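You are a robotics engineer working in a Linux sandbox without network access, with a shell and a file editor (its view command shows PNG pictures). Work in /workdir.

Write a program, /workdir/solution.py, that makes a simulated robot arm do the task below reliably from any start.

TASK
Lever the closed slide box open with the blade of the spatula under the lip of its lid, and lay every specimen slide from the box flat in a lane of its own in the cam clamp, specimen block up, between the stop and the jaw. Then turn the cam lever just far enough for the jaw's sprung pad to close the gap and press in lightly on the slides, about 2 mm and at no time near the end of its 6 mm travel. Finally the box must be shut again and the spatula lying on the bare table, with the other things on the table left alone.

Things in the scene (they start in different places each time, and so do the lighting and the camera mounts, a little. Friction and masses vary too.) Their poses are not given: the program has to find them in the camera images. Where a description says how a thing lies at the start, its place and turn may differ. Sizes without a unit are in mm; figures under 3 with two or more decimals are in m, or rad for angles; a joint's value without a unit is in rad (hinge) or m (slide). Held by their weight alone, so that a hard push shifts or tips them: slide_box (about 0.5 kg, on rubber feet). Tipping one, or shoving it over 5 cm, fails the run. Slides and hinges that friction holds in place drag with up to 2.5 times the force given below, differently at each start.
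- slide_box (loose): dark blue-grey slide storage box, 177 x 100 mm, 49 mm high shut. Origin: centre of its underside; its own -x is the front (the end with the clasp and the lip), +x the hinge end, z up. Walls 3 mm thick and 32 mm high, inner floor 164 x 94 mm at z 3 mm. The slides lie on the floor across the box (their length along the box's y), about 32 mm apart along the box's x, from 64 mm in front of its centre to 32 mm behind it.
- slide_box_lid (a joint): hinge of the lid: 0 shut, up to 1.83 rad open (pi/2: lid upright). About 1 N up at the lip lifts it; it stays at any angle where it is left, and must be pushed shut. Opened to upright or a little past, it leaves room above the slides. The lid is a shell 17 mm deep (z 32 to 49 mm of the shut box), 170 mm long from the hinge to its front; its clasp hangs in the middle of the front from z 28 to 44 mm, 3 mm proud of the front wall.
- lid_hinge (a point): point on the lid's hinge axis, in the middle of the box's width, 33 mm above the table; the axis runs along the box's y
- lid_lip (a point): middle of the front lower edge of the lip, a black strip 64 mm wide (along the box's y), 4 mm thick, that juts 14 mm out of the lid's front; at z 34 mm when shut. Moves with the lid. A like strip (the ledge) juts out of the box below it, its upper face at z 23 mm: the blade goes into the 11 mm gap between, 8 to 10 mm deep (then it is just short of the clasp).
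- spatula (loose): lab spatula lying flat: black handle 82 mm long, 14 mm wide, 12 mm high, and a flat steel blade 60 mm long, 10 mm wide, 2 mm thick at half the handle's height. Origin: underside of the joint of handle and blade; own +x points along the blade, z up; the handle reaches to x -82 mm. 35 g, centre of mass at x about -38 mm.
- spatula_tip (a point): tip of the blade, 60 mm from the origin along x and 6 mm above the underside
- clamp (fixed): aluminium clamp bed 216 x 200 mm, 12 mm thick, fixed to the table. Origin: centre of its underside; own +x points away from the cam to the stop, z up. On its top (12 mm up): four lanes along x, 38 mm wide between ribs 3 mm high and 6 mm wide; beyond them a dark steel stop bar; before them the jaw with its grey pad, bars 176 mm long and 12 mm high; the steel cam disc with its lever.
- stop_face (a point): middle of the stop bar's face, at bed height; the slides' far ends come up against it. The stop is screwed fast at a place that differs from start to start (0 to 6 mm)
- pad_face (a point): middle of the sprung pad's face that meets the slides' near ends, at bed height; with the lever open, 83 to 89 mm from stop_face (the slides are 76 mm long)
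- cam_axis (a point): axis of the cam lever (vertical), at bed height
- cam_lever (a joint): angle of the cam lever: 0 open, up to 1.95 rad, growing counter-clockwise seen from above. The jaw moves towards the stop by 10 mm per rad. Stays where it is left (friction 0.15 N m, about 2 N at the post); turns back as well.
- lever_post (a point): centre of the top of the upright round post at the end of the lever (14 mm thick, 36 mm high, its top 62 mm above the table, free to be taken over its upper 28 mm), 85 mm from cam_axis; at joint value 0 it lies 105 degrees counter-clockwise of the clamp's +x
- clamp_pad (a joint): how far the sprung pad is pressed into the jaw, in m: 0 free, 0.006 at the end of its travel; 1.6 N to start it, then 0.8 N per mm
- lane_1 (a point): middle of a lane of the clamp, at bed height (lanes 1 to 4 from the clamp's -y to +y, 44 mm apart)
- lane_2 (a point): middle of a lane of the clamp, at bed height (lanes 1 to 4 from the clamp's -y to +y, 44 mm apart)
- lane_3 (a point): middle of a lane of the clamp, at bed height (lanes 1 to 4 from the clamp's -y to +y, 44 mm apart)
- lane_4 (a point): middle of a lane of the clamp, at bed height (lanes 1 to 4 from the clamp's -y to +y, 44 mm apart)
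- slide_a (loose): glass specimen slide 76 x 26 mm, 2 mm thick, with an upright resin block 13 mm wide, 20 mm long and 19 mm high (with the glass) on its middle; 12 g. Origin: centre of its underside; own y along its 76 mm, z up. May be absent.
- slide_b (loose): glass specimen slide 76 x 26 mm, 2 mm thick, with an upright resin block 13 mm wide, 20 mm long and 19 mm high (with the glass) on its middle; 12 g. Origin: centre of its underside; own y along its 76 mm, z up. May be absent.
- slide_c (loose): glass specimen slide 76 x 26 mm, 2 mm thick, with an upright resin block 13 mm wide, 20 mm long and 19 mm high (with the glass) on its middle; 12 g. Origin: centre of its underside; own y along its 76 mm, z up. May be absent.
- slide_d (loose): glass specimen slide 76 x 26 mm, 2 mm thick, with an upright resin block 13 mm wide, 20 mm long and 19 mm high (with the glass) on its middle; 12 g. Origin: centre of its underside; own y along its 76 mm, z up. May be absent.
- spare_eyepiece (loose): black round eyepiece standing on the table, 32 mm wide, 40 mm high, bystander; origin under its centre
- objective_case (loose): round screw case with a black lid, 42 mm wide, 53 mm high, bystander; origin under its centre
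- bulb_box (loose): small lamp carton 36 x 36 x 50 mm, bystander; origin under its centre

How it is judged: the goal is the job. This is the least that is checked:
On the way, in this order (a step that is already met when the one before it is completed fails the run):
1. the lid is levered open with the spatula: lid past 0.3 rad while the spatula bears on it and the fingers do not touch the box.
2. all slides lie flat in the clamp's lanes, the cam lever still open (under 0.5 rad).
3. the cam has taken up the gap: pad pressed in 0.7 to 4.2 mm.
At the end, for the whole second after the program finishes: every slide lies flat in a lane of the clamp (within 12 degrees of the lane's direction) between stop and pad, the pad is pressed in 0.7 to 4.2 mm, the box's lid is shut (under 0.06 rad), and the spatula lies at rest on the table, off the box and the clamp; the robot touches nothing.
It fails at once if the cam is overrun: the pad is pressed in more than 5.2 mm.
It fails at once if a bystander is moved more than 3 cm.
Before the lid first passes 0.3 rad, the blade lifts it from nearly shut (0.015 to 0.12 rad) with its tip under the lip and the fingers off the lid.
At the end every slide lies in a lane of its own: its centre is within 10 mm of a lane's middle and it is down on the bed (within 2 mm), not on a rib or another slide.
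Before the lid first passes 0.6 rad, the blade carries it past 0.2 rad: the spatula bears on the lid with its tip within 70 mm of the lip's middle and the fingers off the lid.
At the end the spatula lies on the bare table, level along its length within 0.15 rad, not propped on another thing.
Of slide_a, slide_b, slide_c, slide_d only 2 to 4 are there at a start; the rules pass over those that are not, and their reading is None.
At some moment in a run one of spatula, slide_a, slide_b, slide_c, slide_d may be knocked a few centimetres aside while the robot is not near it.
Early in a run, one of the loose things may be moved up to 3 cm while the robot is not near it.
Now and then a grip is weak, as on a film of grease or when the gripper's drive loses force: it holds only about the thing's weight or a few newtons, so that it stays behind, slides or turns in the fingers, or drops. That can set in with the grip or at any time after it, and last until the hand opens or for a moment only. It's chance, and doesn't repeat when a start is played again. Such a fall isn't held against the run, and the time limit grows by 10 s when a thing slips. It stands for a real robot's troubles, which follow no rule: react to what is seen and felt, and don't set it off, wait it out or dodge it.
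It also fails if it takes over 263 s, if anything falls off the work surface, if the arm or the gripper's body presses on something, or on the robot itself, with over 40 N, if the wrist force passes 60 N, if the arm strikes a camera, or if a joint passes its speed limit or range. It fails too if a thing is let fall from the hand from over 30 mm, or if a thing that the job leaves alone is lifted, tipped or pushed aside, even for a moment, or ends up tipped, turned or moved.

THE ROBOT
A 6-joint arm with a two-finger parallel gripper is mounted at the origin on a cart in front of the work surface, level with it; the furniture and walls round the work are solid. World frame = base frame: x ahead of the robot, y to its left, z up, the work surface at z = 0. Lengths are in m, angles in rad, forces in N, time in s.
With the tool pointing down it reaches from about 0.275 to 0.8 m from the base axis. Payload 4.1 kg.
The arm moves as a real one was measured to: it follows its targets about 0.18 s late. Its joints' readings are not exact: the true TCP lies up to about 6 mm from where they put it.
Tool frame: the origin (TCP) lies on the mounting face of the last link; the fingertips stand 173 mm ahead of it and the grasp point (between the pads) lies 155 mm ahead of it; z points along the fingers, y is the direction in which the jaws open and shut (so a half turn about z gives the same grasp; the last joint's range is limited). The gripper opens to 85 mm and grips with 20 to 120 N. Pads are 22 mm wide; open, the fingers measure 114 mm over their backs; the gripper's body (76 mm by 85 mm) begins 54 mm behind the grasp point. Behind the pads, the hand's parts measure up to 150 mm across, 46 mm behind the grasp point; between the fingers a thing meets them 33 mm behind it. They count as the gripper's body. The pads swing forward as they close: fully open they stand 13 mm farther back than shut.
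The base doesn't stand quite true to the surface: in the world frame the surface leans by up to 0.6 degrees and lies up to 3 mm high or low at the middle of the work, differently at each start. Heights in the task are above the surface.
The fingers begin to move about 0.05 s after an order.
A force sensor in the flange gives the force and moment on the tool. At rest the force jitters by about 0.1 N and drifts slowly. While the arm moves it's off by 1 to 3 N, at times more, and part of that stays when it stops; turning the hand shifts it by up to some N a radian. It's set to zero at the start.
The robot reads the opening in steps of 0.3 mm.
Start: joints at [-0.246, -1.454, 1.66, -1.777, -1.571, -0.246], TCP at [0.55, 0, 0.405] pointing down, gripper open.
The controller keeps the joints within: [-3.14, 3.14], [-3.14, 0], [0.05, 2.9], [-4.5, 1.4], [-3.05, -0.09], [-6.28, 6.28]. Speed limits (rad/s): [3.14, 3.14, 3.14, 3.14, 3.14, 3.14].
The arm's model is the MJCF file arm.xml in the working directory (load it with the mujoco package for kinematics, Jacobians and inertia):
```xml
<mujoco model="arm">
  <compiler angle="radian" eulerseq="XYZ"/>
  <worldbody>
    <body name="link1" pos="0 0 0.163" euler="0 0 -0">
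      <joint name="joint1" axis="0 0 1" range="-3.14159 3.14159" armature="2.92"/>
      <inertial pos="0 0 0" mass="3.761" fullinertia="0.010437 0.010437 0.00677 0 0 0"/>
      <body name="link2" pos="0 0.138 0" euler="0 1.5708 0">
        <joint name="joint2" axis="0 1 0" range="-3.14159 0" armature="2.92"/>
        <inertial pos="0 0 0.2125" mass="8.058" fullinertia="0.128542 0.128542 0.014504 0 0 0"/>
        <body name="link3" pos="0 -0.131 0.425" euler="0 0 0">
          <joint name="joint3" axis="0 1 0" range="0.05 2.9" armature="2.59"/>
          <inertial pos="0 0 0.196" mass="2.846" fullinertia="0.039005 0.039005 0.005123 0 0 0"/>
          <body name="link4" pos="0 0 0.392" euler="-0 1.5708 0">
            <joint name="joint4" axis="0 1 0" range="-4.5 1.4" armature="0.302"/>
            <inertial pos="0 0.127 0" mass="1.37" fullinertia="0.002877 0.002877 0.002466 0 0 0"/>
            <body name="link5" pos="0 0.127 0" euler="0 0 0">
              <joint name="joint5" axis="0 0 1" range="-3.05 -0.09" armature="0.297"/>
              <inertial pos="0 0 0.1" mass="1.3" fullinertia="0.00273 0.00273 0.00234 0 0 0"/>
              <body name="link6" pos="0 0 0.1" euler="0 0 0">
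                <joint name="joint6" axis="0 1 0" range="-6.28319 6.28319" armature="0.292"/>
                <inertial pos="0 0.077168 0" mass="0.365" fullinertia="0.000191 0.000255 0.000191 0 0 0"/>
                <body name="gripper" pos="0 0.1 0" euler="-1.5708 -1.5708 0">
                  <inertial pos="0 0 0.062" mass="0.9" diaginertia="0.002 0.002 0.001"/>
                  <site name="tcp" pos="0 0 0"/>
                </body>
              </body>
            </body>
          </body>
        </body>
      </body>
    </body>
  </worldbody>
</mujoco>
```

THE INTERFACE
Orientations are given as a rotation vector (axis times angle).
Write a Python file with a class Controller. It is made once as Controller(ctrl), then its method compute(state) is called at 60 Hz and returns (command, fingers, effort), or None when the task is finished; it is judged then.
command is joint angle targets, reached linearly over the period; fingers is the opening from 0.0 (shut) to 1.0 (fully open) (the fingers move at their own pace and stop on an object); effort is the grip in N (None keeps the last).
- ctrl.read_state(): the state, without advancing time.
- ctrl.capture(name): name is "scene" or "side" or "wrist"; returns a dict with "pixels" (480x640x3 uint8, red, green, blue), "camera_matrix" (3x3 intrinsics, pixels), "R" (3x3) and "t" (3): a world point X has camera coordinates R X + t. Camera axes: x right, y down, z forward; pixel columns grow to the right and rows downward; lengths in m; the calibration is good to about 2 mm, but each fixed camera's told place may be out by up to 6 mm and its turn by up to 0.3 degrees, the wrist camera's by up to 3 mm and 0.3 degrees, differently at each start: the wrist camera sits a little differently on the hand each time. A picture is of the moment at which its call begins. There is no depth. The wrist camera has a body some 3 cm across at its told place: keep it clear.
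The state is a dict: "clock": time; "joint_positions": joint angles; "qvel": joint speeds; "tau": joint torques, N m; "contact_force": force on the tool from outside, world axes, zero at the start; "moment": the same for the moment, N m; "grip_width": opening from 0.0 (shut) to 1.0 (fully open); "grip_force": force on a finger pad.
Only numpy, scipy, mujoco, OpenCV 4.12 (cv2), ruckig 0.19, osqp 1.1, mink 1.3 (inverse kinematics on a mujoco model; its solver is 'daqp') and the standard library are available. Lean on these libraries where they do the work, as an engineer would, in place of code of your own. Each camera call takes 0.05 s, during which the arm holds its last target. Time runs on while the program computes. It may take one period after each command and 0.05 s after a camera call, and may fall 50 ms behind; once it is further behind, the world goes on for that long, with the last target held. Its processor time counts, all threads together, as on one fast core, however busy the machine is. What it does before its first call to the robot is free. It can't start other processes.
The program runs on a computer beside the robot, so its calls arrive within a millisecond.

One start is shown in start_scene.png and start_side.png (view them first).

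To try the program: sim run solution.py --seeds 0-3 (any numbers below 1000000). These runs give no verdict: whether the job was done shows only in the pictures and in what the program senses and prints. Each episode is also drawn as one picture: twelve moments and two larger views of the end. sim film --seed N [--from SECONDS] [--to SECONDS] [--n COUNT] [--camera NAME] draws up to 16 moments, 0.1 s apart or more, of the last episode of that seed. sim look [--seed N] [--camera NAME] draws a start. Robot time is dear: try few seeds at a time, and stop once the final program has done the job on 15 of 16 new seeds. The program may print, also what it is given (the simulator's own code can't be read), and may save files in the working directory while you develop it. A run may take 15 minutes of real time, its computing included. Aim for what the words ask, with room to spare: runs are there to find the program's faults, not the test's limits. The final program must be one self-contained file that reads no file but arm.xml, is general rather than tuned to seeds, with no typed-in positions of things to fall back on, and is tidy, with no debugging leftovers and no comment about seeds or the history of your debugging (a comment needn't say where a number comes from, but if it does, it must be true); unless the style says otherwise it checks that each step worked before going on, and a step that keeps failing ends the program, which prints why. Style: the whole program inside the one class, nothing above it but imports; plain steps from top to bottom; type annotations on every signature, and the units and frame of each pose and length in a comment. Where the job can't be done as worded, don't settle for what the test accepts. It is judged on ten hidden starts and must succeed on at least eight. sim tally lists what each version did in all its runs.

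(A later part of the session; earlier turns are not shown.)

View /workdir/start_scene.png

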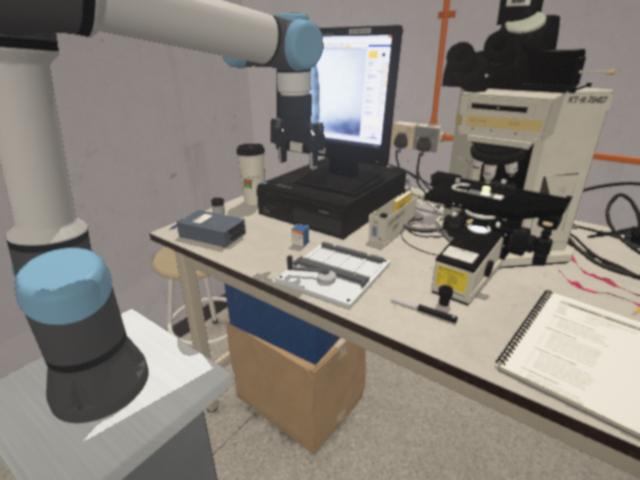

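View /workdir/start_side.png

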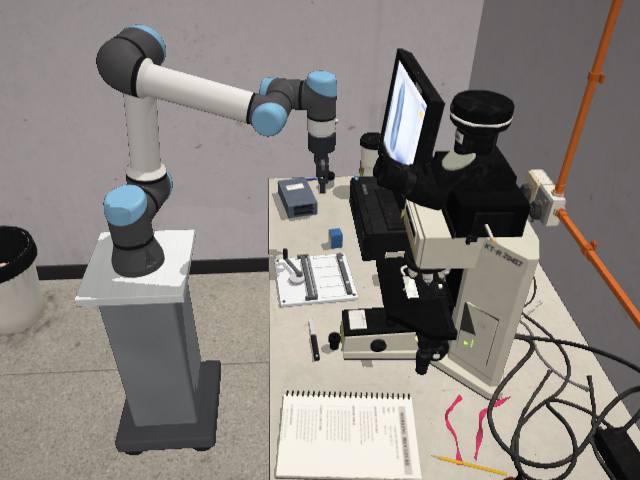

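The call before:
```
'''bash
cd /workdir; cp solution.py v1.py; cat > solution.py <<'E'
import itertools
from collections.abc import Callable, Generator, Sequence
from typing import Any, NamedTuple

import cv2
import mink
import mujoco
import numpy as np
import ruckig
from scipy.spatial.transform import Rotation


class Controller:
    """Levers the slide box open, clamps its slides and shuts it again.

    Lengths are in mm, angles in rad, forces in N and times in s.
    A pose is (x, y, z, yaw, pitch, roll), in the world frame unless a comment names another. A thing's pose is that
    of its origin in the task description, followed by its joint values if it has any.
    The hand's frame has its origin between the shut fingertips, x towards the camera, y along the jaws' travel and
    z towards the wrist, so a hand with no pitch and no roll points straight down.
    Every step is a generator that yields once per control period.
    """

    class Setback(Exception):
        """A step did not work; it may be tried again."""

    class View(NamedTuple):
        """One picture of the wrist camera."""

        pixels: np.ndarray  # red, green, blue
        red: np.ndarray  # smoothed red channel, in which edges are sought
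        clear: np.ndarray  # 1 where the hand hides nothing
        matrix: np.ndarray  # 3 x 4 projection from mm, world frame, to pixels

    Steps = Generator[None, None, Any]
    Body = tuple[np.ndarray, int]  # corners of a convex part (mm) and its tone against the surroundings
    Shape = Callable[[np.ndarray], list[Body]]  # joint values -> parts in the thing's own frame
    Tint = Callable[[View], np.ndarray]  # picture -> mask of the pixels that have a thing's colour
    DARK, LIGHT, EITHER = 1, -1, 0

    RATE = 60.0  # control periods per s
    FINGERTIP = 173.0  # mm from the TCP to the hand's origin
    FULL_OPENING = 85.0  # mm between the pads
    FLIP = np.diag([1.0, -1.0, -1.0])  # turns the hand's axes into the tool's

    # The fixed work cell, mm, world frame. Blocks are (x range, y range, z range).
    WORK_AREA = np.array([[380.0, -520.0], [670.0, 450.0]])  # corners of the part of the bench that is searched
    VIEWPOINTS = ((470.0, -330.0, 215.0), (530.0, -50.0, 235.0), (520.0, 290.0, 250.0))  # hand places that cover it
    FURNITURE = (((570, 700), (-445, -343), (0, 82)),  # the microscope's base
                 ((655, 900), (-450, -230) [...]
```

        poses = [np.r_[slide[:2], slide[2] + 2.0 + 11.0 * pitch, yaw, pitch, 0.0] for pitch in pitches]
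        spheres = self.hand_spheres(self.BLOCK + 10.0)
        room = self.clearance(poses, spheres[spheres[:, 2] > 45.0], self.obstacles() + self.box_parts())
        best = self.roomiest(room, 10.0 * pitches, 6.0)
        print("#slide", slide, pitches[best], room[best])
        self.rest = self.lifted(poses[best], 3.0)
        yield from self.grasp(poses[best], self.BLOCK, 25.0, 3.0, feel=not in_box)
        lane = next((lane for lane in self.LANES if lane not in self.filled), self.LANES[0])
        place = self.at(self.clamp, [self.lane_middle(), lane, self.BED + 5.0 + 11.0 * pitches[best]])
        yield from self.lay_down(np.r_[place, self.clamp[3] - np.pi / 2, pitches[best], 0.0], self.CARRY + 5.0)

    def measure_slide(self, rough: np.ndarray) -> Steps:
        """Returns the pose of a stray slide that lies near this pose at an unknown height, from two pictures."""
        yaw = self.nearest(rough[3], self.box[3] + np.pi, np.pi)
        views = []
        for side in (-35.0, 35.0):  # mm, slide frame y
            views.append((yield from self.look(self.at(rough, [0, side, 0]), yaw, 240.0)))
        results = []
        for level in rough[2] + np.arange(-16.0, 48.0, 8.0):  # mm, world z
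            for slide in self.find_slides(views[0], level, 0.3):
                if np.linalg.norm(slide[:2] - rough[:2]) < 30.0:
                    results.append(self.fit(views, self.slide_shape, slide, [3, 3, 5, 0.1, 0, 0]))
        slide, match = self.best_of(results)
        print("#stray", slide, match)
        if match < 0.4:
            raise self.Setback("a stray slide does not look as expected")
        return slide

    def measure_clamp(self) -> Steps:
        """Measures the clamp, its stop, its lever and its pad; returns the picture."""
        view = yield from self.look(self.at(self.clamp, [5, 10, self.BED]), self.clamp[3] - np.pi / 2, 305.0)
        clamp, _ = self.fit([view], self.clamp_shape, self.clamp, [5, 5, 3, 0.05, 0.01, 0.01, 3, 0, 0])
        levers = np.arange(0.0, 1.96, 0.015)
        supports = [self.support([view], self.lever_shape, np.r_[clamp[:7], lever, 0.0], 2.0) for lever in levers]
        clamp[7] = levers[np.argmax(supports)]
        clamp[8] = max(self.overlap(clamp), 0.0)
        clamp, match = self.fit([view], self.clamp_shape, clamp, [2, 2, 2, 0.02, 0.005, 0.005, 2, 0.02, 1], 4.0)
        print("#clamp", clamp, match, max(supports), self.overlap(clamp))
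        if match < 0.55 or max(supports) < 0.45:
            raise self.Setback("the clamp does not look as expected")
        self.clamp = clamp
        return view

    def pad_face(self, clamp: np.ndarray) -> float:
        """Where the pad's face would be if it were free (mm, clamp frame x)."""
        return self.PAD_FACE + self.JAW_RATE * clamp[7]

    def overlap(self, clamp: np.ndarray) -> float:
        """How far (mm) a slide against the stop presses the pad in; negative while there is a gap."""
        return self.pad_face(clamp) + self.SLIDE_LENGTH - clamp[6]

    def lane_middle(self) -> float:
        """Halfway between pad and stop (mm, clamp frame x)."""
        return (self.pad_face(self.clamp) - self.clamp[8] + self.clamp[6]) / 2

    def turn_cam(self, goal: float) -> Steps:
        """Cages the lever's post between the pads, without gripping it, and leads the lever to this angle."""
        slack = 1.2  # mm between the post and either pad
        arc = []
        for lever in np.linspace(self.clamp[7], goal + np.sign(goal - self.clamp[7]) * slack / 85.0, 40):
            post = self.CAM_AXIS + self.rotation([self.LEVER_ZERO + lever, 0, 0]) @ [85.0, 0.0, 42.0]  # mm, clamp frame
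            arc.append(np.r_[self.at(self.clamp, post), self.clamp[3] + self.LEVER_ZERO + lever - np.pi, 0.0, 0.0])
        self.opening, self.effort = 28.0, 20.0
        yield from self.travel(self.lifted(arc[0], 30.0))
        yield from self.move(arc[0], 35.0, 5.0)
        yield from self.set_fingers(14.0 + 2 * slack)
        yield from self.move(arc, 90.0, 14.0)
        yield from self.wait(0.3)
        yield from self.set_fingers(28.0)
        yield from self.rise(self.CARRY)

    # ---------------------------------------------------------------- gripping

    def grasp(self, floor: np.ndarray, size: float, effort: float, gap: float, feel: bool = True) -> Steps:
        """Grips a thing `size` mm wide with `effort` N and lifts it. The fingertips stay `gap` mm above the hand
        pose `floor`, whose height is found by touch if `feel` is set."""
        self.opening, self.effort = size + 10.0, 20.0
        yield from self.travel(self.lifted(floor, 32.0))
        yield from self.set_fingers(size + 10.0)
        yield from self.move(self.lifted(floor, 5.0 if feel else gap), 35.0, 5.0)
        if feel and (yield from self.feel_down(8.0)):
            print("#touch", self.pose[2] - floor[2])
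            yield from self.follow(self.lifted(self.pose, gap), 20.0, 40.0)
        yield from self.set_fingers(0.0)
        width = self.width()
        if abs(width - size) > 3.0:
            yield from self.set_fingers(min(max(width, size) + 8.0, self.FULL_OPENING))
            raise self.Setback(f"the fingers closed to {width:.0f} mm, not to {size:.0f} mm")
        self.held, self.effort = size, effort
        yield from self.wait(0.15)
        yield from self.rise(max(self.CARRY, self.pose[2] + 20.0))

    def lay_down(self, place: np.ndarray, height: float) -> Steps:
        """Carries the held thing at `height` (mm, world z), lowers it at hand pose `place` until it bears, lets go."""
        yield from self.travel(self.lifted(place, 32.0), height)
        self.effort = 20.0
        yield from self.move(self.lifted(place, 15.0), 50.0, 10.0)
        if (yield from self.follow(self.lifted(place, 2.0), 30.0, 8.0)):
            yield from self.feel_down(5.0)
        print("#laid", self.pose[2] - place[2])
        size, self.held = self.held, 0.0
        yield from self.set_fingers(size + 10.0)
        yield from self.rise(self.CARRY)

    def feel_down(self, depth: float, force: float = 2.5) -> Steps:
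        """Lowers the hand slowly by up to `depth` mm; returns whether it met something with `force` N."""
        yield from self.wait(0.15)
        return not (yield from self.follow(self.lifted(self.pose, -depth), 5.0, force))

    def set_fingers(self, opening: float) -> Steps:
        """Moves the pads to `opening` mm apart and waits until they are there or have stopped on something."""
        self.opening = opening
        before = np.inf
        while abs(self.width() - opening) > 0.8 and abs(self.width() - before) > 0.4:
            before = self.width()
            yield from self.wait(0.2)

    def width(self) -> float:
        """The measured opening, mm."""
        return self.state["grip_width"] * self.FULL_OPENING

    # ---------------------------------------------------------------- moving

    def travel(self, goal: np.ndarray, height: float = CARRY) -> Steps:
        """Goes to a hand pose by way of up, across at no less than `height` (mm, world z), and down."""
        yield from self.rise(height)
        above = np.r_[goal[:2], max(goal[2], height), self.nearest(goal[3], 0.0), goal[4:]]
        yield from self.move([(self.pose + above) / 2, above])
        yield from self.move(goal, 200.0)

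    def rise(self, height: float) -> Steps:
        """Goes straight up to `height` (mm, world z) if the hand is lower."""
        yield from self.move(self.lifted(self.pose, max(height - self.pose[2], 0.0)), 170.0, 30.0)

    def move(self, path: Any, speed: float = 320.0, force: float = 14.0) -> Steps:
        """As `follow`, where meeting something is a setback."""
        if not (yield from self.follow(path, speed, force)):
            raise self.Setback("the hand met something")

    def follow(self, path: Any, speed: float, force: float) -> Steps:
        """Leads the hand through one or more poses at up to `speed` mm/s. Stops and returns False when the force on
        it changes by `force` N; more is allowed as the hand turns, which shifts the sensor's zero."""
        knots = np.vstack([self.pose, path])
        knots[:, 3] = np.unwrap(knots[:, 3])
        strides = np.diff(knots, axis=0) * [1, 1, 1, 180, 250, 250]  # mm, a turn counting as a length
        along = np.r_[0.0, np.cumsum(np.linalg.norm(strides, axis=1) + 1e-6)]
        if along[-1] < 0.01:
            return True
        limits, profile = ruckig.InputParameter(1), ruckig.Trajectory(1)
        limits.target_position = [along[-1]]
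        limits.max_velocity, limits.max_acceleration, limits.max_jerk = [speed], [1000.0], [8000.0]
        ruckig.Ruckig(1).calculate(limits, profile)
        resting = np.array(self.state["contact_force"])
        for tick in range(1, round((profile.duration + 0.13) * self.RATE)):
            distance = profile.at_time(min(tick / self.RATE, profile.duration))[0][0]
            self.aim(np.array([np.interp(distance, along, column) for column in knots.T]))
            yield
            turned = np.abs(self.pose[3:] - knots[0, 3:]).sum()
            if np.linalg.norm(self.state["contact_force"] - resting) > force + 8.0 * turned:
                self.aim(self.hand_pose())
                return False
            if self.width() < self.held - 6.0:
                self.held = 0.0
                raise self.Setback("it slipped out of the fingers")
        return True

    def aim(self, pose: np.ndarray) -> None:
        """Sets the joint targets for a hand pose close to the last one."""
        self.pose = pose
        axes = self.rotation(pose[3:]) @ self.FLIP
        tcp = (pose[:3] - self.FINGERTIP * axes[:, 2]) / 1e3  # m, world frame
        self.task.set_target(mink.SE3.from_rotation_and_translation(mink.SO3.from_matrix(axes), tcp))
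        for _ in range(2):
            self.target.integrate_inplace(mink.solve_ik(self.target, [self.task], 1.0, "daqp"), 1.0)

    def hand_pose(self) -> np.ndarray:
        """The hand's pose by the joints' readings."""
        self.actual.update(np.array(self.state["joint_positions"]))
        tcp = self.actual.get_transform_frame_to_world("tcp", "site")
        axes = tcp.rotation().as_matrix() @ self.FLIP
        yaw, pitch, roll = Rotation.from_matrix(axes).as_euler("ZYX")
        origin = tcp.translation() * 1e3 - self.FINGERTIP * axes[:, 2]  # mm, world frame
        return np.r_[origin, self.nearest(yaw, self.pose[3]), pitch, roll]

    def wait(self, seconds: float) -> Steps:
        """Holds the targets."""
        for _ in range(round(seconds * self.RATE)):
            yield

    # ---------------------------------------------------------------- room for the hand

    def obstacles(self) -> list[Body]:
        """Furniture, bystanders and the clamp's upstanding parts (mm, world frame)."""
        furniture = [(self.block(*ranges), self.DARK) for ranges in self.FURNITURE]
        return furniture + sum(self.bystanders.values(), []) + self.placed(self.clamp_shape, self.clamp)

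    def box_parts(self) -> list[Body]:
        """The box with its lid as last measured (mm, world frame)."""
        return self.placed(self.box_shape, self.box)

    def not_bare_table(self) -> list[Body]:
        """Low places on which the spatula must not lie (mm, world frame)."""
        bed = self.at(self.clamp, self.block((-108, 108), (-100, 100), (0, self.BED)))
        return [(points, self.DARK) for points in [bed] + [self.block(*r) for r in self.OFF_TABLE]] + self.box_parts()

    @staticmethod
    def hand_spheres(opening: float) -> np.ndarray:
        """Spheres (x, y, z, radius; mm, hand frame) that fill the hand and its camera at an opening in mm."""
        pad = opening / 2
        finger = [(pad + 3, 5, 5), (pad + 5, 14, 7), (pad + 7, 25, 10), (pad + 13, 38, 11), (pad + 22, 51, 11),
                  (pad / 2 + 39, 70, 12), (56, 90, 13)]
        fingers = [(x, side * y, z, radius) for y, z, radius in finger for x in (-6, 6) for side in (-1, 1)]
        return np.array(fingers + [(0, 0, 110, 44), (0, 0, 170, 44), (84, -16, 143, 22)], float)

    @staticmethod
    def spatula_spheres() -> np.ndarray:
        """Spheres (x, y, z, radius; mm, spatula frame) that fill the spatula."""
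        return np.array([(x, 0, 6, 8) for x in range(-76, 57, 6)], float)

    def clearance(self, poses: Sequence[np.ndarray], spheres: np.ndarray, obstacles: list[Body]) -> np.ndarray:
        """For each pose, the least room (mm) between spheres given in its frame and the obstacles, each of which
        counts as solid from its top down to the table."""
        centres = np.vstack([self.at(pose, spheres[:, :3]) for pose in poses])  # mm, world frame
        gaps = np.min([np.maximum(self.outside(cv2.convexHull(np.float32(points[:, :2]))[:, 0], centres[:, :2]),
                                  centres[:, 2] - points[:, 2].max()) for points, _ in obstacles], axis=0)
        return (gaps.reshape(len(poses), -1) - spheres[:, 3]).min(axis=1)

    def roomiest(self, room: np.ndarray, costs: Sequence[float], enough: float) -> int:
        """Index of the option with the most room (mm, counted up to `enough`) less its cost (mm)."""
        if room.max() < 0.0:
            raise self.Setback("there is no room for the hand")
        return int(np.argmax(np.where(room < 0.0, -np.inf, np.minimum(room, enough) - costs)))

    # ---------------------------------------------------------------- what things look like (mm, own frame)

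    def clamp_shape(self, joints: np.ndarray) -> list[Body]:
        """Stop, jaw, pad, the jaw's guides, the stop's knobs, the bed's screws and the lever."""
        stop, lever, pad = joints
        face = self.PAD_FACE + self.JAW_RATE * lever
        bodies = [(self.block((stop, stop + 14.2), (-88, 88), (12, 23.5), 0.9), self.DARK),
                  (self.block((face - 26, face - 14), (-88, 88), (12, 23.5), 0.9), self.DARK),
                  (self.block((face - pad - 8, face - pad), (-86, 86), (12, 23.5), 0.9), self.DARK)]
        for side in (-1, 1):
            bodies += [(self.block((-39, -5), (89 * side, 96 * side), (12, 24.6), 0.9), self.DARK),
                       (self.post(stop + 7.1, 50 * side, 4.9, (26,)), self.LIGHT),
                       (self.post(-98, 90 * side, 4.4, (12, 14)), self.DARK),
                       (self.post(98, 90 * side, 4.4, (12, 14)), self.DARK)]
        return bodies + self.lever_shape(joints)

    def lever_shape(self, joints: np.ndarray) -> list[Body]:
        """The lever's post, arm and hub, in the clamp's frame."""
        parts = [self.post(85, 0, 7, (27, 62)), self.block((0, 85), (-6, 6), (27, 30)), self.post(0, 0, 9, (24, 33))]
        axes = self.rotation([self.LEVER_ZERO + joints[1], 0, 0])
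        return [(points @ axes.T + self.CAM_AXIS, self.DARK) for points in parts]

    def box_shape(self, joints: np.ndarray) -> list[Body]:
        """Base and ledge, lid and lip, and the lid's label while it faces up."""
        base = [(self.block((-85, 85), (-50, 50), (1, 32), 0.6), self.DARK),
                (self.block((-99, -85), (-32, 32), (19, 23)), self.DARK)]
        lid = [(self.block((-85, 85), (-50, 50), (32, 49), 0.6), self.DARK),
               (self.block((-99, -85), (-32, 32), (34, 38)), self.DARK)]
        if joints[0] < 0.9:
            label = self.block((-15.2, 15.2), (-30.3, 30.3), (49,)) @ self.rotation([0.052, 0, 0]).T + [30.3, 0, 0]
            lid.append((label, self.LIGHT))
        axes = self.rotation([0, joints[0], 0])
        return base + [((points - self.HINGE) @ axes.T + self.HINGE, tone) for points, tone in lid]

    def spatula_shape(self, joints: np.ndarray) -> list[Body]:
        """The handle and the bright dot at its rear end."""
        return [(self.block((-81.6, -0.6), (-6.9, 6.9), (0, 12), 1.5), self.DARK),
                (self.post(-74.5, 0, 2.7, (12,)), self.LIGHT)]

    def spatula_ends_shape(self, joints: np.ndarray) -> list[Body]:
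        """The blade and the dot, which tell the spatula's ends apart."""
        return [(self.block((0, 60), (-5, 5), (5, 7)), self.EITHER), self.spatula_shape(joints)[1]]

    def held_spatula_shape(self, joints: np.ndarray) -> list[Body]:
        """The spatula as it was gripped, in the hand's frame."""
        return [(points + self.in_hand, tone) for points, tone in self.spatula_shape(joints)]

    def slide_shape(self, joints: np.ndarray) -> list[Body]:
        """The glass, lighter or darker than what it lies on, and the block."""
        return [(self.block((-13, 13), (-38, 38), (0, 2)), self.EITHER)] + self.specimen_shape(joints)

    def specimen_shape(self, joints: np.ndarray) -> list[Body]:
        """The bright foot and core of a slide's block."""
        return [(self.block((-6.7, 6.7), (-10, 10), (2, 5), 0.8), self.LIGHT),
                (self.block((-4.8, 4.8), (-7.7, 7.7), (2, 19)), self.LIGHT)]

    def carton_shape(self, joints: np.ndarray) -> list[Body]:
        """The lamp carton."""
        return [(self.block((-18, 18), (-18, 18), (0, 50)), self.DARK)]

    def eyepiece_shape(self, joints: np.ndarray) -> list[Body]:
        """The spare eyepiece: a wide top on a narrower barrel."""
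        return [(self.post(0, 0, 16, (24, 40)), self.DARK), (self.post(0, 0, 12, (0, 24)), self.DARK)]

    def pads_shape(self, joints: np.ndarray) -> list[Body]:
        """The black pads of the fully open hand, in the hand's frame."""
        return [(self.block((-11.5, 10.7), (43 * side, 44.4 * side), (12.3, 50.3)), self.DARK) for side in (-1, 1)]

    @staticmethod
    def block(x: Sequence[float], y: Sequence[float], z: Sequence[float], bevel: float = 0.0) -> np.ndarray:
        """Corners of a block with these ranges and its edges bevelled (mm)."""
        corners = np.array(list(itertools.product(x, y, z)), float)
        inward = np.sign(corners.mean(axis=0) - corners) * bevel
        return np.vstack([corners + inward * (1 - axis) for axis in np.eye(3)]) if bevel else corners

    @staticmethod
    def post(x: float, y: float, radius: float, levels: Sequence[float]) -> np.ndarray:
        """Corners of an upright round post: a ring at each level (mm)."""
        ring = x + 1j * y + radius * np.exp(2j * np.pi * np.arange(12) / 12)
        return np.vstack([np.c_[ring.real, ring.imag, np.full(12, level)] for level in levels])

    # ---------------------------------------------------------------- taking pictures

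    def calibrate_camera(self) -> Steps:
        """Finds the wrist camera's true place on the hand from where it sees the open pads."""
        yield from self.wait(0.1)
        self.camera_shift = np.zeros(3)
        view, hand = self.snap(), self.hand_pose()
        view.clear[:405] = 1
        seen, match = self.fit([view], self.pads_shape, hand, [2, 2, 2, 0, 0, 0], 16.0)
        if match < 0.6:
            raise self.Setback("the pads are not where the camera should see them")
        self.camera_shift = -self.within(hand, seen[:3])
        self.camera_place = self.within(seen, self.eye(view))
        print("#camera", self.camera_shift, match)

    def sweep(self) -> Steps:
        """Returns pictures of the whole work area."""
        views = []
        for place in self.VIEWPOINTS:
            views.append((yield from self.view_from(np.r_[place, 0.0, 0.0, 0.0], 215.0)))
        return views

    def look(self, point: np.ndarray, yaw: float, height: float) -> Steps:
        """Returns a picture from `height` mm above a point (mm, world frame), which then lies clear of the fingers."""
        offset = np.array([0.19 * height, 0.0, height]) - self.camera_place  # mm, hand frame
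        return (yield from self.view_from(np.r_[point + self.rotation([yaw, 0, 0]) @ offset, yaw, 0.0, 0.0]))

    def view_from(self, pose: np.ndarray, height: float = CARRY) -> Steps:
        """Returns a picture from a hand pose, reached at no less than `height` (mm, world z)."""
        yield from self.rise(height)
        if not self.held:
            self.opening = self.FULL_OPENING
        yield from self.travel(pose, height)
        yield from self.wait(0.2)
        return self.snap()

    def snap(self) -> View:
        """Takes a picture with the wrist camera."""
        shot = self.ctrl.capture("wrist")
        offset = shot["t"] * 1e3 - shot["R"] @ self.rotation(self.pose[3:]) @ self.camera_shift  # mm, camera frame
        clear = np.zeros(shot["pixels"].shape[:2], np.uint8)
        if self.width() > 80.0:
            clear[:318], clear[:405, 182:388] = 1, 1
        else:
            clear[:288, :240], clear[:288, 325:] = 1, 1
        red = cv2.GaussianBlur(np.float32(shot["pixels"][..., 0]), (0, 0), 0.7)
        return self.View(shot["pixels"], red, clear, shot["camera_matrix"] @ np.c_[shot["R"], offset])

    # ---------------------------------------------------------------- finding things in pictures

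    def find_spatula(self, views: list[View]) -> np.ndarray | None:
        """The spatula's rough pose, if it is in sight."""
        known = self.placed(self.clamp_shape, self.clamp) + self.box_parts()[1:4:2]
        spatula = self.find(views, self.spatula_shape, 10.0, self.black, known)
        if spatula is None:
            return None
        reverse = np.r_[self.at(spatula, [-82, 0, 0]), spatula[3] + np.pi, 0.0, 0.0]
        return self.best_of([(way, self.support(views, self.spatula_ends_shape, way)) for way in (spatula, reverse)])[0]

    def note_bystanders(self, views: list[View]) -> None:
        """Updates the places of the bystanders that are in sight."""
        for shape, top, tint in ((self.carton_shape, 50.0, self.blue), (self.eyepiece_shape, 40.0, self.black)):
            thing = self.find(views, shape, top, tint, thickness=19)
            if thing is not None:
                print("#", shape.__name__, thing)
                self.bystanders[shape.__name__] = self.placed(shape, thing)

    def find_slides(self, view: View, level: float, least: float = 0.45) -> list[np.ndarray]:
        """Poses of the upright slides in sight, taken to lie at `level` (mm, world z); `least` is the share of the
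        outline that must be seen. Each bright patch of about a block's size is tried as a block."""
        green = cv2.GaussianBlur(view.pixels[..., 1], (0, 0), 1.0)
        scale = 423.0 / (self.eye(view)[2] - level)  # pixels per mm
        finder = cv2.MSER_create(4, int(150 * scale ** 2), int(600 * scale ** 2))
        finder.setPass2Only(True)
        tried, slides = [], []
        for patch in finder.detectRegions(green)[0]:
            u, v = patch.T
            centre, sides, angle = cv2.minAreaRect(np.float32(self.cast(view, patch, level + 9.0)))
            if (green[v, u].mean() < 0.88 * green.max() or not view.clear[v, u].all() or max(sides) > 32.0
                    or any(np.hypot(*np.subtract(centre, other)) < 5.0 for other in tried)):
                continue
            tried.append(centre)
            guesses = [np.r_[centre, level, np.radians(angle + turn), 0.0, 0.0] for turn in (0, 90)]
            slide, match = self.best_of([self.fit([view], self.slide_shape, guess, [2, 2, 0, 0.1, 0, 0], 8.0)
                                         for guess in guesses])
            block = self.support([view], self.specimen_shape, slide, 2.0)
            print("#cand", slide[:4], round(match, 2), round(block, 2)) if block > 0.4 else 0
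            if match > least and block > 0.55 and all(np.linalg.norm(slide[:2] - s[:2]) > 12.0 for s in slides):
                slides.append(slide)
        return slides

    @staticmethod
    def black(view: View) -> np.ndarray:
        """Pixels darker than a shadow on the table."""
        return view.pixels.max(axis=2) < 0.5 * np.percentile(view.red[:318], 75)

    @staticmethod
    def blue(view: View) -> np.ndarray:
        """Pixels of a strong blue."""
        return view.pixels[..., 2] > 1.2 * view.red + 8.0

    def find(self, views: list[View], shape: Shape, top: float, tint: Tint | None = None, known: Sequence[Body] = (),
             joints: Sequence[float] = (), play: Sequence[float] = (), thickness: int = 1) -> np.ndarray | None:
        """The rough pose of a thing whose top lies at `top` (mm, world z), or None if it is not in sight. `joints`
        are its likely joint values and `play` their spread; the other arguments are those of `edge_map`."""
        edges = self.edge_map(views, top, tint, thickness, known)
        results = []
        for pose in self.likely_poses(edges, shape(np.array(joints)))[:4]:
            results.append(self.fit(views, shape, np.r_[pose, joints], [5, 5, 3, 0.1, 0, 0, *play]))
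            if results[-1][1] > 0.75:
                break
        thing, match = self.best_of(results)
        print("#find", shape.__name__, [round(r[1], 2) for r in results])
        return thing if match > 0.55 else None

    def edge_map(self, views: list[View], level: float, tint: Tint | None, thickness: int,
                 known: Sequence[Body]) -> np.ndarray:
        """Plan of the work area at `level` (mm, world z), in cells of 2 mm, positive on the dark side of an edge.
        It leaves out `known` bodies and all but the patches, `thickness` pixels wide or more, that have the `tint`."""
        low, high = self.WORK_AREA
        columns, rows = ((high - low) / 2.0).astype(int)
        plane = np.array([[2.0, 0, low[0]], [0, 2.0, low[1]], [0, 0, level], [0, 0, 1]])
        total, cover = np.zeros((2, rows, columns), np.float32)
        for view in views:
            usable = np.float32(view.clear)
            for points, _ in known:
                cv2.fillConvexPoly(usable, cv2.convexHull(np.int32(self.project(view, points))), 0.0)
            tinted = cv2.erode(np.float32(tint(view)) if tint else usable, np.ones((thickness,) * 2))
            layers = np.dstack([view.red, cv2.erode(usable, np.ones((7, 7)), borderValue=0),
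                                cv2.dilate(tinted, np.ones((thickness + 6,) * 2))])
            red, usable, tinted = cv2.split(cv2.warpPerspective(layers, view.matrix @ plane, (columns, rows),
                                                                flags=cv2.WARP_INVERSE_MAP | cv2.INTER_LINEAR))
            slope = np.array(np.gradient(np.log(red + 10.0)))
            slope *= usable * tinted / (np.hypot(*slope) + 0.25)
            total += np.gradient(slope[0], axis=0) + np.gradient(slope[1], axis=1)
            cover += usable
        return cv2.GaussianBlur(total / np.maximum(cover, 1.0), (0, 0), 1.0)

    def likely_poses(self, edges: np.ndarray, bodies: list[Body]) -> list[np.ndarray]:
        """Poses at which the plan of these bodies (mm, own frame) best matches an edge map, the best first."""
        corners = np.vstack([points for points, _ in bodies])
        middle = (corners.min(axis=0) + corners.max(axis=0)) * [0.5, 0.5, 0.0]  # mm, own frame
        half = int(np.hypot(*(corners - middle)[:, :2].T).max() / 2.0) + 2  # cells
        yaws, scores = np.arange(-np.pi, np.pi, np.pi / 36), []
        for yaw in yaws:
            stamp = np.zeros((2 * half + 1, 2 * half + 1), np.float32)
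            for points, tone in bodies:
                plan = ((points - middle) @ self.rotation([yaw, 0, 0]).T)[:, :2] / 2.0 + half
                cv2.fillConvexPoly(stamp, cv2.convexHull(np.int32(plan * 16)), float(tone == self.DARK), shift=4)
            scores.append(cv2.filter2D(edges, -1, stamp, borderType=cv2.BORDER_CONSTANT))
        best, turn = np.max(scores, axis=0), yaws[np.argmax(scores, axis=0)]
        peaks = np.nonzero((best == cv2.dilate(best, np.ones((15, 15)))) & (best > max(0.4 * best.max(), 3.0)))
        poses = []
        for row, column in sorted(zip(*peaks), key=best.__getitem__, reverse=True):
            angles = [turn[row, column], 0.0, 0.0]
            centre = np.r_[self.WORK_AREA[0] + 2.0 * np.array([column, row]), 0.0]  # mm, world frame
            poses.append(np.r_[centre - self.rotation(angles) @ middle, angles])
        return poses

    def fit(self, views: list[View], shape: Shape, guess: np.ndarray, spread: Sequence[float],
            reach: float = 12.0) -> tuple[np.ndarray, float]:
        """Draws a thing's outline onto the edges within `reach` pixels of it, by reweighted Gauss-Newton steps.
        `spread` says how far each value of `guess` may be out (mm or rad; 0 holds it). Returns the pose with its
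        joint values, and its support."""
        nudges = np.diag(np.array(spread, float))[np.flatnonzero(spread)]
        change = np.zeros(len(nudges))
        for span in [pixels for pixels in (16.0, 12.0, 8.0, 6.0, 4.0, 3.0, 2.0, 2.0) if pixels <= reach]:
            thing = guess + change @ nudges
            bodies = self.placed(shape, thing)
            corners = np.vstack([points for points, _ in bodies])
            moved = [np.vstack([points for points, _ in self.placed(shape, thing + 0.01 * nudge)[:len(bodies)]])
                     for nudge in nudges]
            hessian, gradient = np.eye(len(nudges)), -change
            for view in views:
                blend, normals, tones = self.outline(view, bodies)
                pixels = self.project(view, corners)
                offsets = self.edge_offsets(view, blend @ pixels, normals, tones, span)
                flows = [blend @ (self.project(view, points) - pixels) / 0.01 for points in moved]
                found = np.isfinite(offsets)
                jacobian, offsets = np.einsum("ni,kni->nk", normals, flows)[found], offsets[found]
                weights = 1.0 / (span ** 2 / 4.0 + 4.0 * offsets ** 2)
                hessian = hessian + jacobian.T @ (jacobian * weights[:, None])
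                gradient = gradient + jacobian.T @ (weights * offsets)
            change = change + np.linalg.solve(hessian, gradient)
        thing = guess + change @ nudges
        return thing, self.support(views, shape, thing)

    def support(self, views: list[View], shape: Shape, thing: np.ndarray, reach: float = 1.5) -> float:
        """The share of a thing's visible outline that has an edge within about `reach` pixels."""
        bodies = self.placed(shape, thing)
        offsets = []
        for view in views:
            blend, normals, tones = self.outline(view, bodies)
            spots = blend @ self.project(view, np.vstack([points for points, _ in bodies]))
            offsets.extend(self.edge_offsets(view, spots, normals, tones, reach))
        return float(np.exp(-0.5 * (np.array(offsets) / reach) ** 2).sum() / (len(offsets) + 5))

    def outline(self, view: View, bodies: list[Body]) -> tuple[np.ndarray, np.ndarray, np.ndarray]:
        """Spots 4 pixels apart on the visible outline of bodies (mm, world frame). For each it returns the weights
        that blend it from the bodies' corners, the outward normal in the picture and the body's tone."""
        corners = self.project(view, np.vstack([points for points, _ in bodies]))
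        samples, hulls, first = [], [], 0
        for index, (points, tone) in enumerate(bodies):
            hull = first + cv2.convexHull(np.float32(corners[first:first + len(points)]), returnPoints=False)[:, 0]
            hulls.append(corners[hull])
            first += len(points)
            for a, b in zip(hull, np.roll(hull, -1)):
                count = min(int(np.hypot(*(corners[a] - corners[b])) / 4.0 + 0.7), 150)
                samples += [(a, b, i, count, tone, index) for i in range(count)]
        a, b, place, count, tones, owners = np.array(samples, int).reshape(-1, 6).T
        blend, rows = np.zeros((len(a), len(corners))), np.arange(len(a))
        blend[rows, a], blend[rows, b] = 1.0 - (place + 0.5) / count, (place + 0.5) / count
        spots, along = blend @ corners, corners[b] - corners[a]
        normals = along[:, ::-1] * [1, -1] / np.linalg.norm(along, axis=1, keepdims=True)
        u, v = np.clip(spots, 0, [639, 479]).astype(int).T
        seen = (view.clear[v, u] > 0) & (u > 3) & (u < 636) & (v > 3)
        for index, hull in enumerate(hulls):
            seen &= (self.outside(hull, spots + 1.5 * normals) > 0.5) | (owners == index) | (tones != bodies[index][1])
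        return blend[seen], normals[seen], tones[seen]

    @staticmethod
    def edge_offsets(view: View, spots: np.ndarray, normals: np.ndarray, tones: np.ndarray, reach: float) -> np.ndarray:
        """Pixels along each normal from its spot to the clearest edge of its tone within `reach`; inf for none."""
        if not len(spots):
            return np.zeros(0)
        steps = np.arange(-reach - 1.0, reach + 1.01, 0.5)
        grid = np.float32(spots[:, None] + steps[:, None] * normals[:, None])
        level = cv2.remap(view.red, grid[..., 0], grid[..., 1], cv2.INTER_CUBIC, borderMode=cv2.BORDER_REPLICATE)
        rise = level[:, 2:] - level[:, :-2]
        rise = np.where(tones[:, None] == 0, np.abs(rise), rise * tones[:, None])
        contrast = (rise / (level[:, 2:] + level[:, :-2] + 60.0))[:, 1:-1]
        peak = (rise[:, 1:-1] >= rise[:, 2:]) & (rise[:, 1:-1] > rise[:, :-2])
        score = peak * contrast * np.exp(-0.5 * (steps[2:-2] / reach) ** 2)
        rows, best = np.arange(len(spots)), score.argmax(axis=1)
        before, at, after = (rise[rows, best + i] for i in range(3))
        offsets = steps[best + 2] + 0.25 * (before - after) / np.minimum(before - 2 * at + after, -1e-6)
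        return np.where(score[rows, best] > 0.016, offsets, np.inf)

    @staticmethod
    def best_of(results: list[tuple[np.ndarray, float]]) -> tuple[np.ndarray, float]:
        """The (pose, support) with the most support; no support if there is none."""
        return results[np.argmax([match for _, match in results])] if results else (np.zeros(6), 0.0)

    # ---------------------------------------------------------------- geometry

    @staticmethod
    def eye(view: View) -> np.ndarray:
        """Where the camera was (mm, world frame)."""
        return -np.linalg.solve(view.matrix[:, :3], view.matrix[:, 3])

    @staticmethod
    def project(view: View, points: np.ndarray) -> np.ndarray:
        """Pixels of points (mm, world frame)."""
        rays = points @ view.matrix[:, :3].T + view.matrix[:, 3]
        return rays[:, :2] / np.maximum(rays[:, 2:], 20.0)

    def cast(self, view: View, pixels: np.ndarray, level: float) -> np.ndarray:
        """Where the rays through pixels meet the height `level`: x and y (mm, world frame)."""
        eye, rays = self.eye(view), np.linalg.solve(view.matrix[:, :3], np.c_[pixels, np.ones(len(pixels))].T).T
        return eye[:2] + rays[:, :2] * (level - eye[2]) / rays[:, 2:]

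    @staticmethod
    def outside(hull: np.ndarray, spots: np.ndarray) -> np.ndarray:
        """How far plane spots lie outside a convex polygon (in its units); negative inside it."""
        normals = (np.roll(hull, -1, axis=0) - hull)[:, ::-1] * [1, -1]
        normals = normals / (np.linalg.norm(normals, axis=1, keepdims=True) + 1e-9)
        return (spots @ normals.T - (normals * hull).sum(axis=1)).max(axis=1)

    def placed(self, shape: Shape, thing: np.ndarray) -> list[Body]:
        """A thing's parts (mm, world frame) for its pose and joint values."""
        axes = self.rotation(thing[3:6])
        return [(points @ axes.T + thing[:3], tone) for points, tone in shape(thing[6:])]

    def at(self, pose: np.ndarray, points: Any) -> np.ndarray:
        """Points (mm) from a pose's frame into the world frame."""
        return np.asarray(points, float) @ self.rotation(pose[3:6]).T + pose[:3]

    def within(self, pose: np.ndarray, points: np.ndarray) -> np.ndarray:
        """Points (mm) from the world frame into a pose's frame."""
        return (points - pose[:3]) @ self.rotation(pose[3:6])

    @staticmethod
    def lifted(pose: np.ndarray, height: float) -> np.ndarray:
        """A hand pose moved up the world's z by `height` mm."""
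        return pose + [0.0, 0.0, height, 0.0, 0.0, 0.0]

    @staticmethod
    def rotation(angles: Any) -> np.ndarray:
        """The rotation matrix of (yaw, pitch, roll)."""
        return Rotation.from_euler("ZYX", angles).as_matrix()

    @staticmethod
    def nearest(angle: float, reference: float, period: float = 2 * np.pi) -> float:
        """The angle, give or take whole periods, that is closest to the reference."""
        return reference + (angle - reference + period / 2) % period - period / 2
E
sed -i "s/if f.f_code.co_name == 'look': f = f.f_back/while f.f_code.co_name in ('look','view_from'): f = f.f_back/" devtail.py
cat solution.py devtail.py > dev.py; sim run dev.py --seeds 0
```

```text
seed 0: ran (179.45 s, 4.38 s of it while the program computed)
  peaks (forces smoothed over 0.04 s; joint_speed as a share of its limit): {'wrist_N': 55.25, 'joint_speed': 0.58}
  printed:
    key 35432
    #camera [ 1.192  1.412 -1.845] 0.8443052883117755
    #find clamp_shape [0.85]
    #find box_shape [0.92]
    #find spatula_shape [0.81]
    #find carton_shape [0.87]
    # carton_shape [620.858  96.802   2.438  -2.814   0.      0.   ]
    #find eyepiece_shape [0.84]
    # eyepiece_shape [ 548.633 -451.999   -3.966   -2.966    0.       0.   ]
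    #clamp [535.6   -78.992   3.508   0.141  -0.007   0.006  80.866   0.131  -0.017] 0.9715124441003798 0.9206492155324689 -7.555780274534925
    #find spatula_shape [0.93]
    #spatula [ 427.168 -336.549    0.109    1.794   -0.002    0.   ] 0.9500876947813085
    #find carton_shape []
    #find eyepiece_shape [0.2, 0.14]
    #pick -38.0 0.0 65.43465567662162
    #touch 1.8613371680763302
    #seat [ 0.522 -0.233  0.    -0.001 -0.051  0.   ] 0.6249664862049219 81.32449865341187
    19 s, open_box: the spatula sits badly in the fingers
    #laid 2.462230555347157
    #find spatula_shape [0.93]
    #spatula [ 456.415 -336.566    1.225    1.798   -0.009    0.   ] 0.9512455085003505
    #find carton_shape []
    #find eyepiece_shape [0.18, 0.13, 0.12, 0.14]
    #pick -38.0 0.0 35.944270630016945
    #touch 1.0260508455147639
    #seat [ 0.362 -0.256  0.    -0.001 -0.041  0.   ] 0.631569548409271 81.35048389434814
    #find box_shape [0.85]
    #shut box [498.083 297.714   5.886   1.363  -0.011   0.      0.   ] 0.844804343672516
    #find carton_shape []
    #find eyepiece_shape [0.16, 0.17, 0.06]
    #approach (np.float64(0.0), 0.0) 50.349020937504854
    #seat [-0.209 -0.046  0.     0.003 -0.023  0.   ] 0.6377040945961489 81.42238140106201
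    #seat [ 0.106 -0.129  0.     0.002 -0.031  0.   ] 0.6319674786973541 81.2636411190033
    #seat [-0.104 -0.187  0.     0.001 -0.033  0.   ] 0.6226834123955488 81.27257108688354
    #seat [-0.398 -0.191  0.     0.002 -0.031  0.   ] 0.6110252486116211 81.32683396339417
    #seat [-0.561 -0.175  0.     0.002 -0.031  0.   ] 0.6167440933741932 81.40236854553223
    #laid 2.4612619928029127
    #box [497.957 299.026   5.731   1.362  -0.011  -0.001   1.713] 0.9243982499848855
    #cand [531.971 322.876   8.731   1.309] 0.52 0.44
    #cand [505.076 329.991   8.731   1.313] 0.92 0.83
    #cand [486.823 266.826   8.731   1.329] 0.93 0.86
    #cand [480.655 236.631   8.731   1.354] 0.91 0.86
    #in box [[31.8, -0.5, 2.7], [-33.8, 4.2, 3.4], [-64.6, 4.0, 3.7]]
    #slide [480.655 236.631   8.731   1.354   0.      0.   ] 0.0 12.048097175213513
    #laid 0.1899374454494307
    #clamp [535.56  -78.951   3.6     0.141  -0.008   0.006  80.815   0.131  -0.028] 0.9727860023079595 0.9159354130422375 -7.502763846166246
    #cand [505.037 330.005   8.731   1.313] 0.92 0.84
    #cand [532.057 323.014   8.731   1.317] 0.53 0.43
    #cand [486.786 266.862   8.731   1.329] 0.93 0.86
    #in box [[31.8, -0.5, 2.7], [-33.7, 4.2, 3.4]]
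    #slide [486.786 266.862   8.731   1.329   0.      0.   ] 0.0 12.048097175213513
    77 s, load_slides: the hand met something
    #laid 0.4090555870254988
    #clamp [535.585 -78.961   3.475   0.141  -0.008   0.006  80.847   0.13   -0.042] 0.9750594684268052 0.9136137683751022 -7.542388281749055
    #cand [505.036 330.004   8.731   1.313] 0.92 0.84
    #cand [532.057 323.016   8.731   1.317] 0.53 0.43
    #cand [487.326 266.77    8.731   1.33 ] 0.93 0.86
    #in box [[31.8, -0.5, 2.7], [-33.7, 3.7, 3.4]]
    #slide [487.326 266.77    8.731   1.33    0.      0.   ] 0.0 12.048097175213513
    94 s, load_slides: the hand met something
    #laid 0.40288722395188614
    #clamp [535.585 -78.942   3.456   0.141  -0.009   0.006  80.849   0.131  -0.046] 0.9748680571225425 0.9131042071085543 -7.542419471351664
    #cand [505.039 330.004   8.731   1.313] 0.92 0.84
    #cand [532.059 322.987   8.731   1.315] 0.53 0.43
    #cand [487.86  266.685   8.731   1.332] 0.94 0.86
    #in box [[31.8, -0.5, 2.7], [-33.7, 3.2, 3.4]]
    #slide [487.86  266.685   8.731   1.332   0.      0.   ] 0.0 12.048097175213513
    110 s, load_slides: the hand met something
    #laid 0.40757983815634447
    #clamp [535.592 -78.963   3.504   0.141  -0.008   0.006  80.834   0.13   -0.04 ] 0.9746887082517419 0.9122436743245143 -7.529548214844027
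    #cand [505.034 330.003   8.731   1.313] 0.92 0.84
    #cand [532.056 323.017   8.731   1.317] 0.53 0.43
    #cand [488.403 266.596   8.731   1.333] 0.94 0.86
    #in box [[31.8, -0.5, 2.7], [-33.7, 2.6, 3.4]]
    #slide [488.403 266.596   8.731   1.333   0.      0.   ] 0.0 12.048097175213513
    127 s, load_slides: the hand met something
    #laid 0.4071119973410404
    #clamp [535.592 -78.957   3.48    0.141  -0.009   0.006  80.84    0.131  -0.042] 0.9743663313554002 0.9127129437999032 -7.533221824399419
    #cand [505.037 330.      8.731   1.313] 0.92 0.84
    #cand [532.052 323.017   8.731   1.317] 0.53 0.43
    #cand [488.944 266.517   8.731   1.335] 0.94 0.86
    #in box [[31.8, -0.5, 2.7], [-33.6, 2.1, 3.4]]
    #slide [488.944 266.517   8.731   1.335   0.      0.   ] 0.0 12.048097175213513
    144 s, load_slides: the hand met something
    #laid 0.4064296509939638
    #clamp [535.59  -78.95    3.464   0.141  -0.009   0.006  80.845   0.131  -0.048] 0.974877335554333 0.9137849435497266 -7.539344030452966
    #cand [505.036 330.003   8.731   1.313] 0.92 0.83
    #cand [532.052 323.011   8.731   1.317] 0.53 0.43
    #cand [489.493 266.443   8.731   1.337] 0.95 0.86
    #in box [[31.8, -0.5, 2.7], [-33.6, 1.5, 3.4]]
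    #slide [489.493 266.443   8.731   1.337   0.      0.   ] 0.0 12.048097175213513
    161 s, load_slides: the hand met something
    #laid 0.4070471209965305
    #clamp [535.589 -78.947   3.46    0.141  -0.009   0.006  80.848   0.131  -0.048] 0.97491828427587 0.9125495535439655 -7.541893416241265
    #cand [505.038 330.004   8.731   1.313] 0.92 0.84
    #cand [532.046 323.009   8.731   1.316] 0.53 0.44
    #cand [490.028 266.367   8.731   1.339] 0.95 0.86
    #in box [[31.8, -0.5, 2.7], [-33.6, 1.0, 3.4]]
    #slide [490.028 266.367   8.731   1.339   0.      0.   ] 0.0 12.048097175213513
    178 s, load_slides: the hand met something
    Gave up: load_slides: the hand met something (7 tries)
seed 0 drawn, picture: /workdir/pics/film_26_0.png
1 run
```

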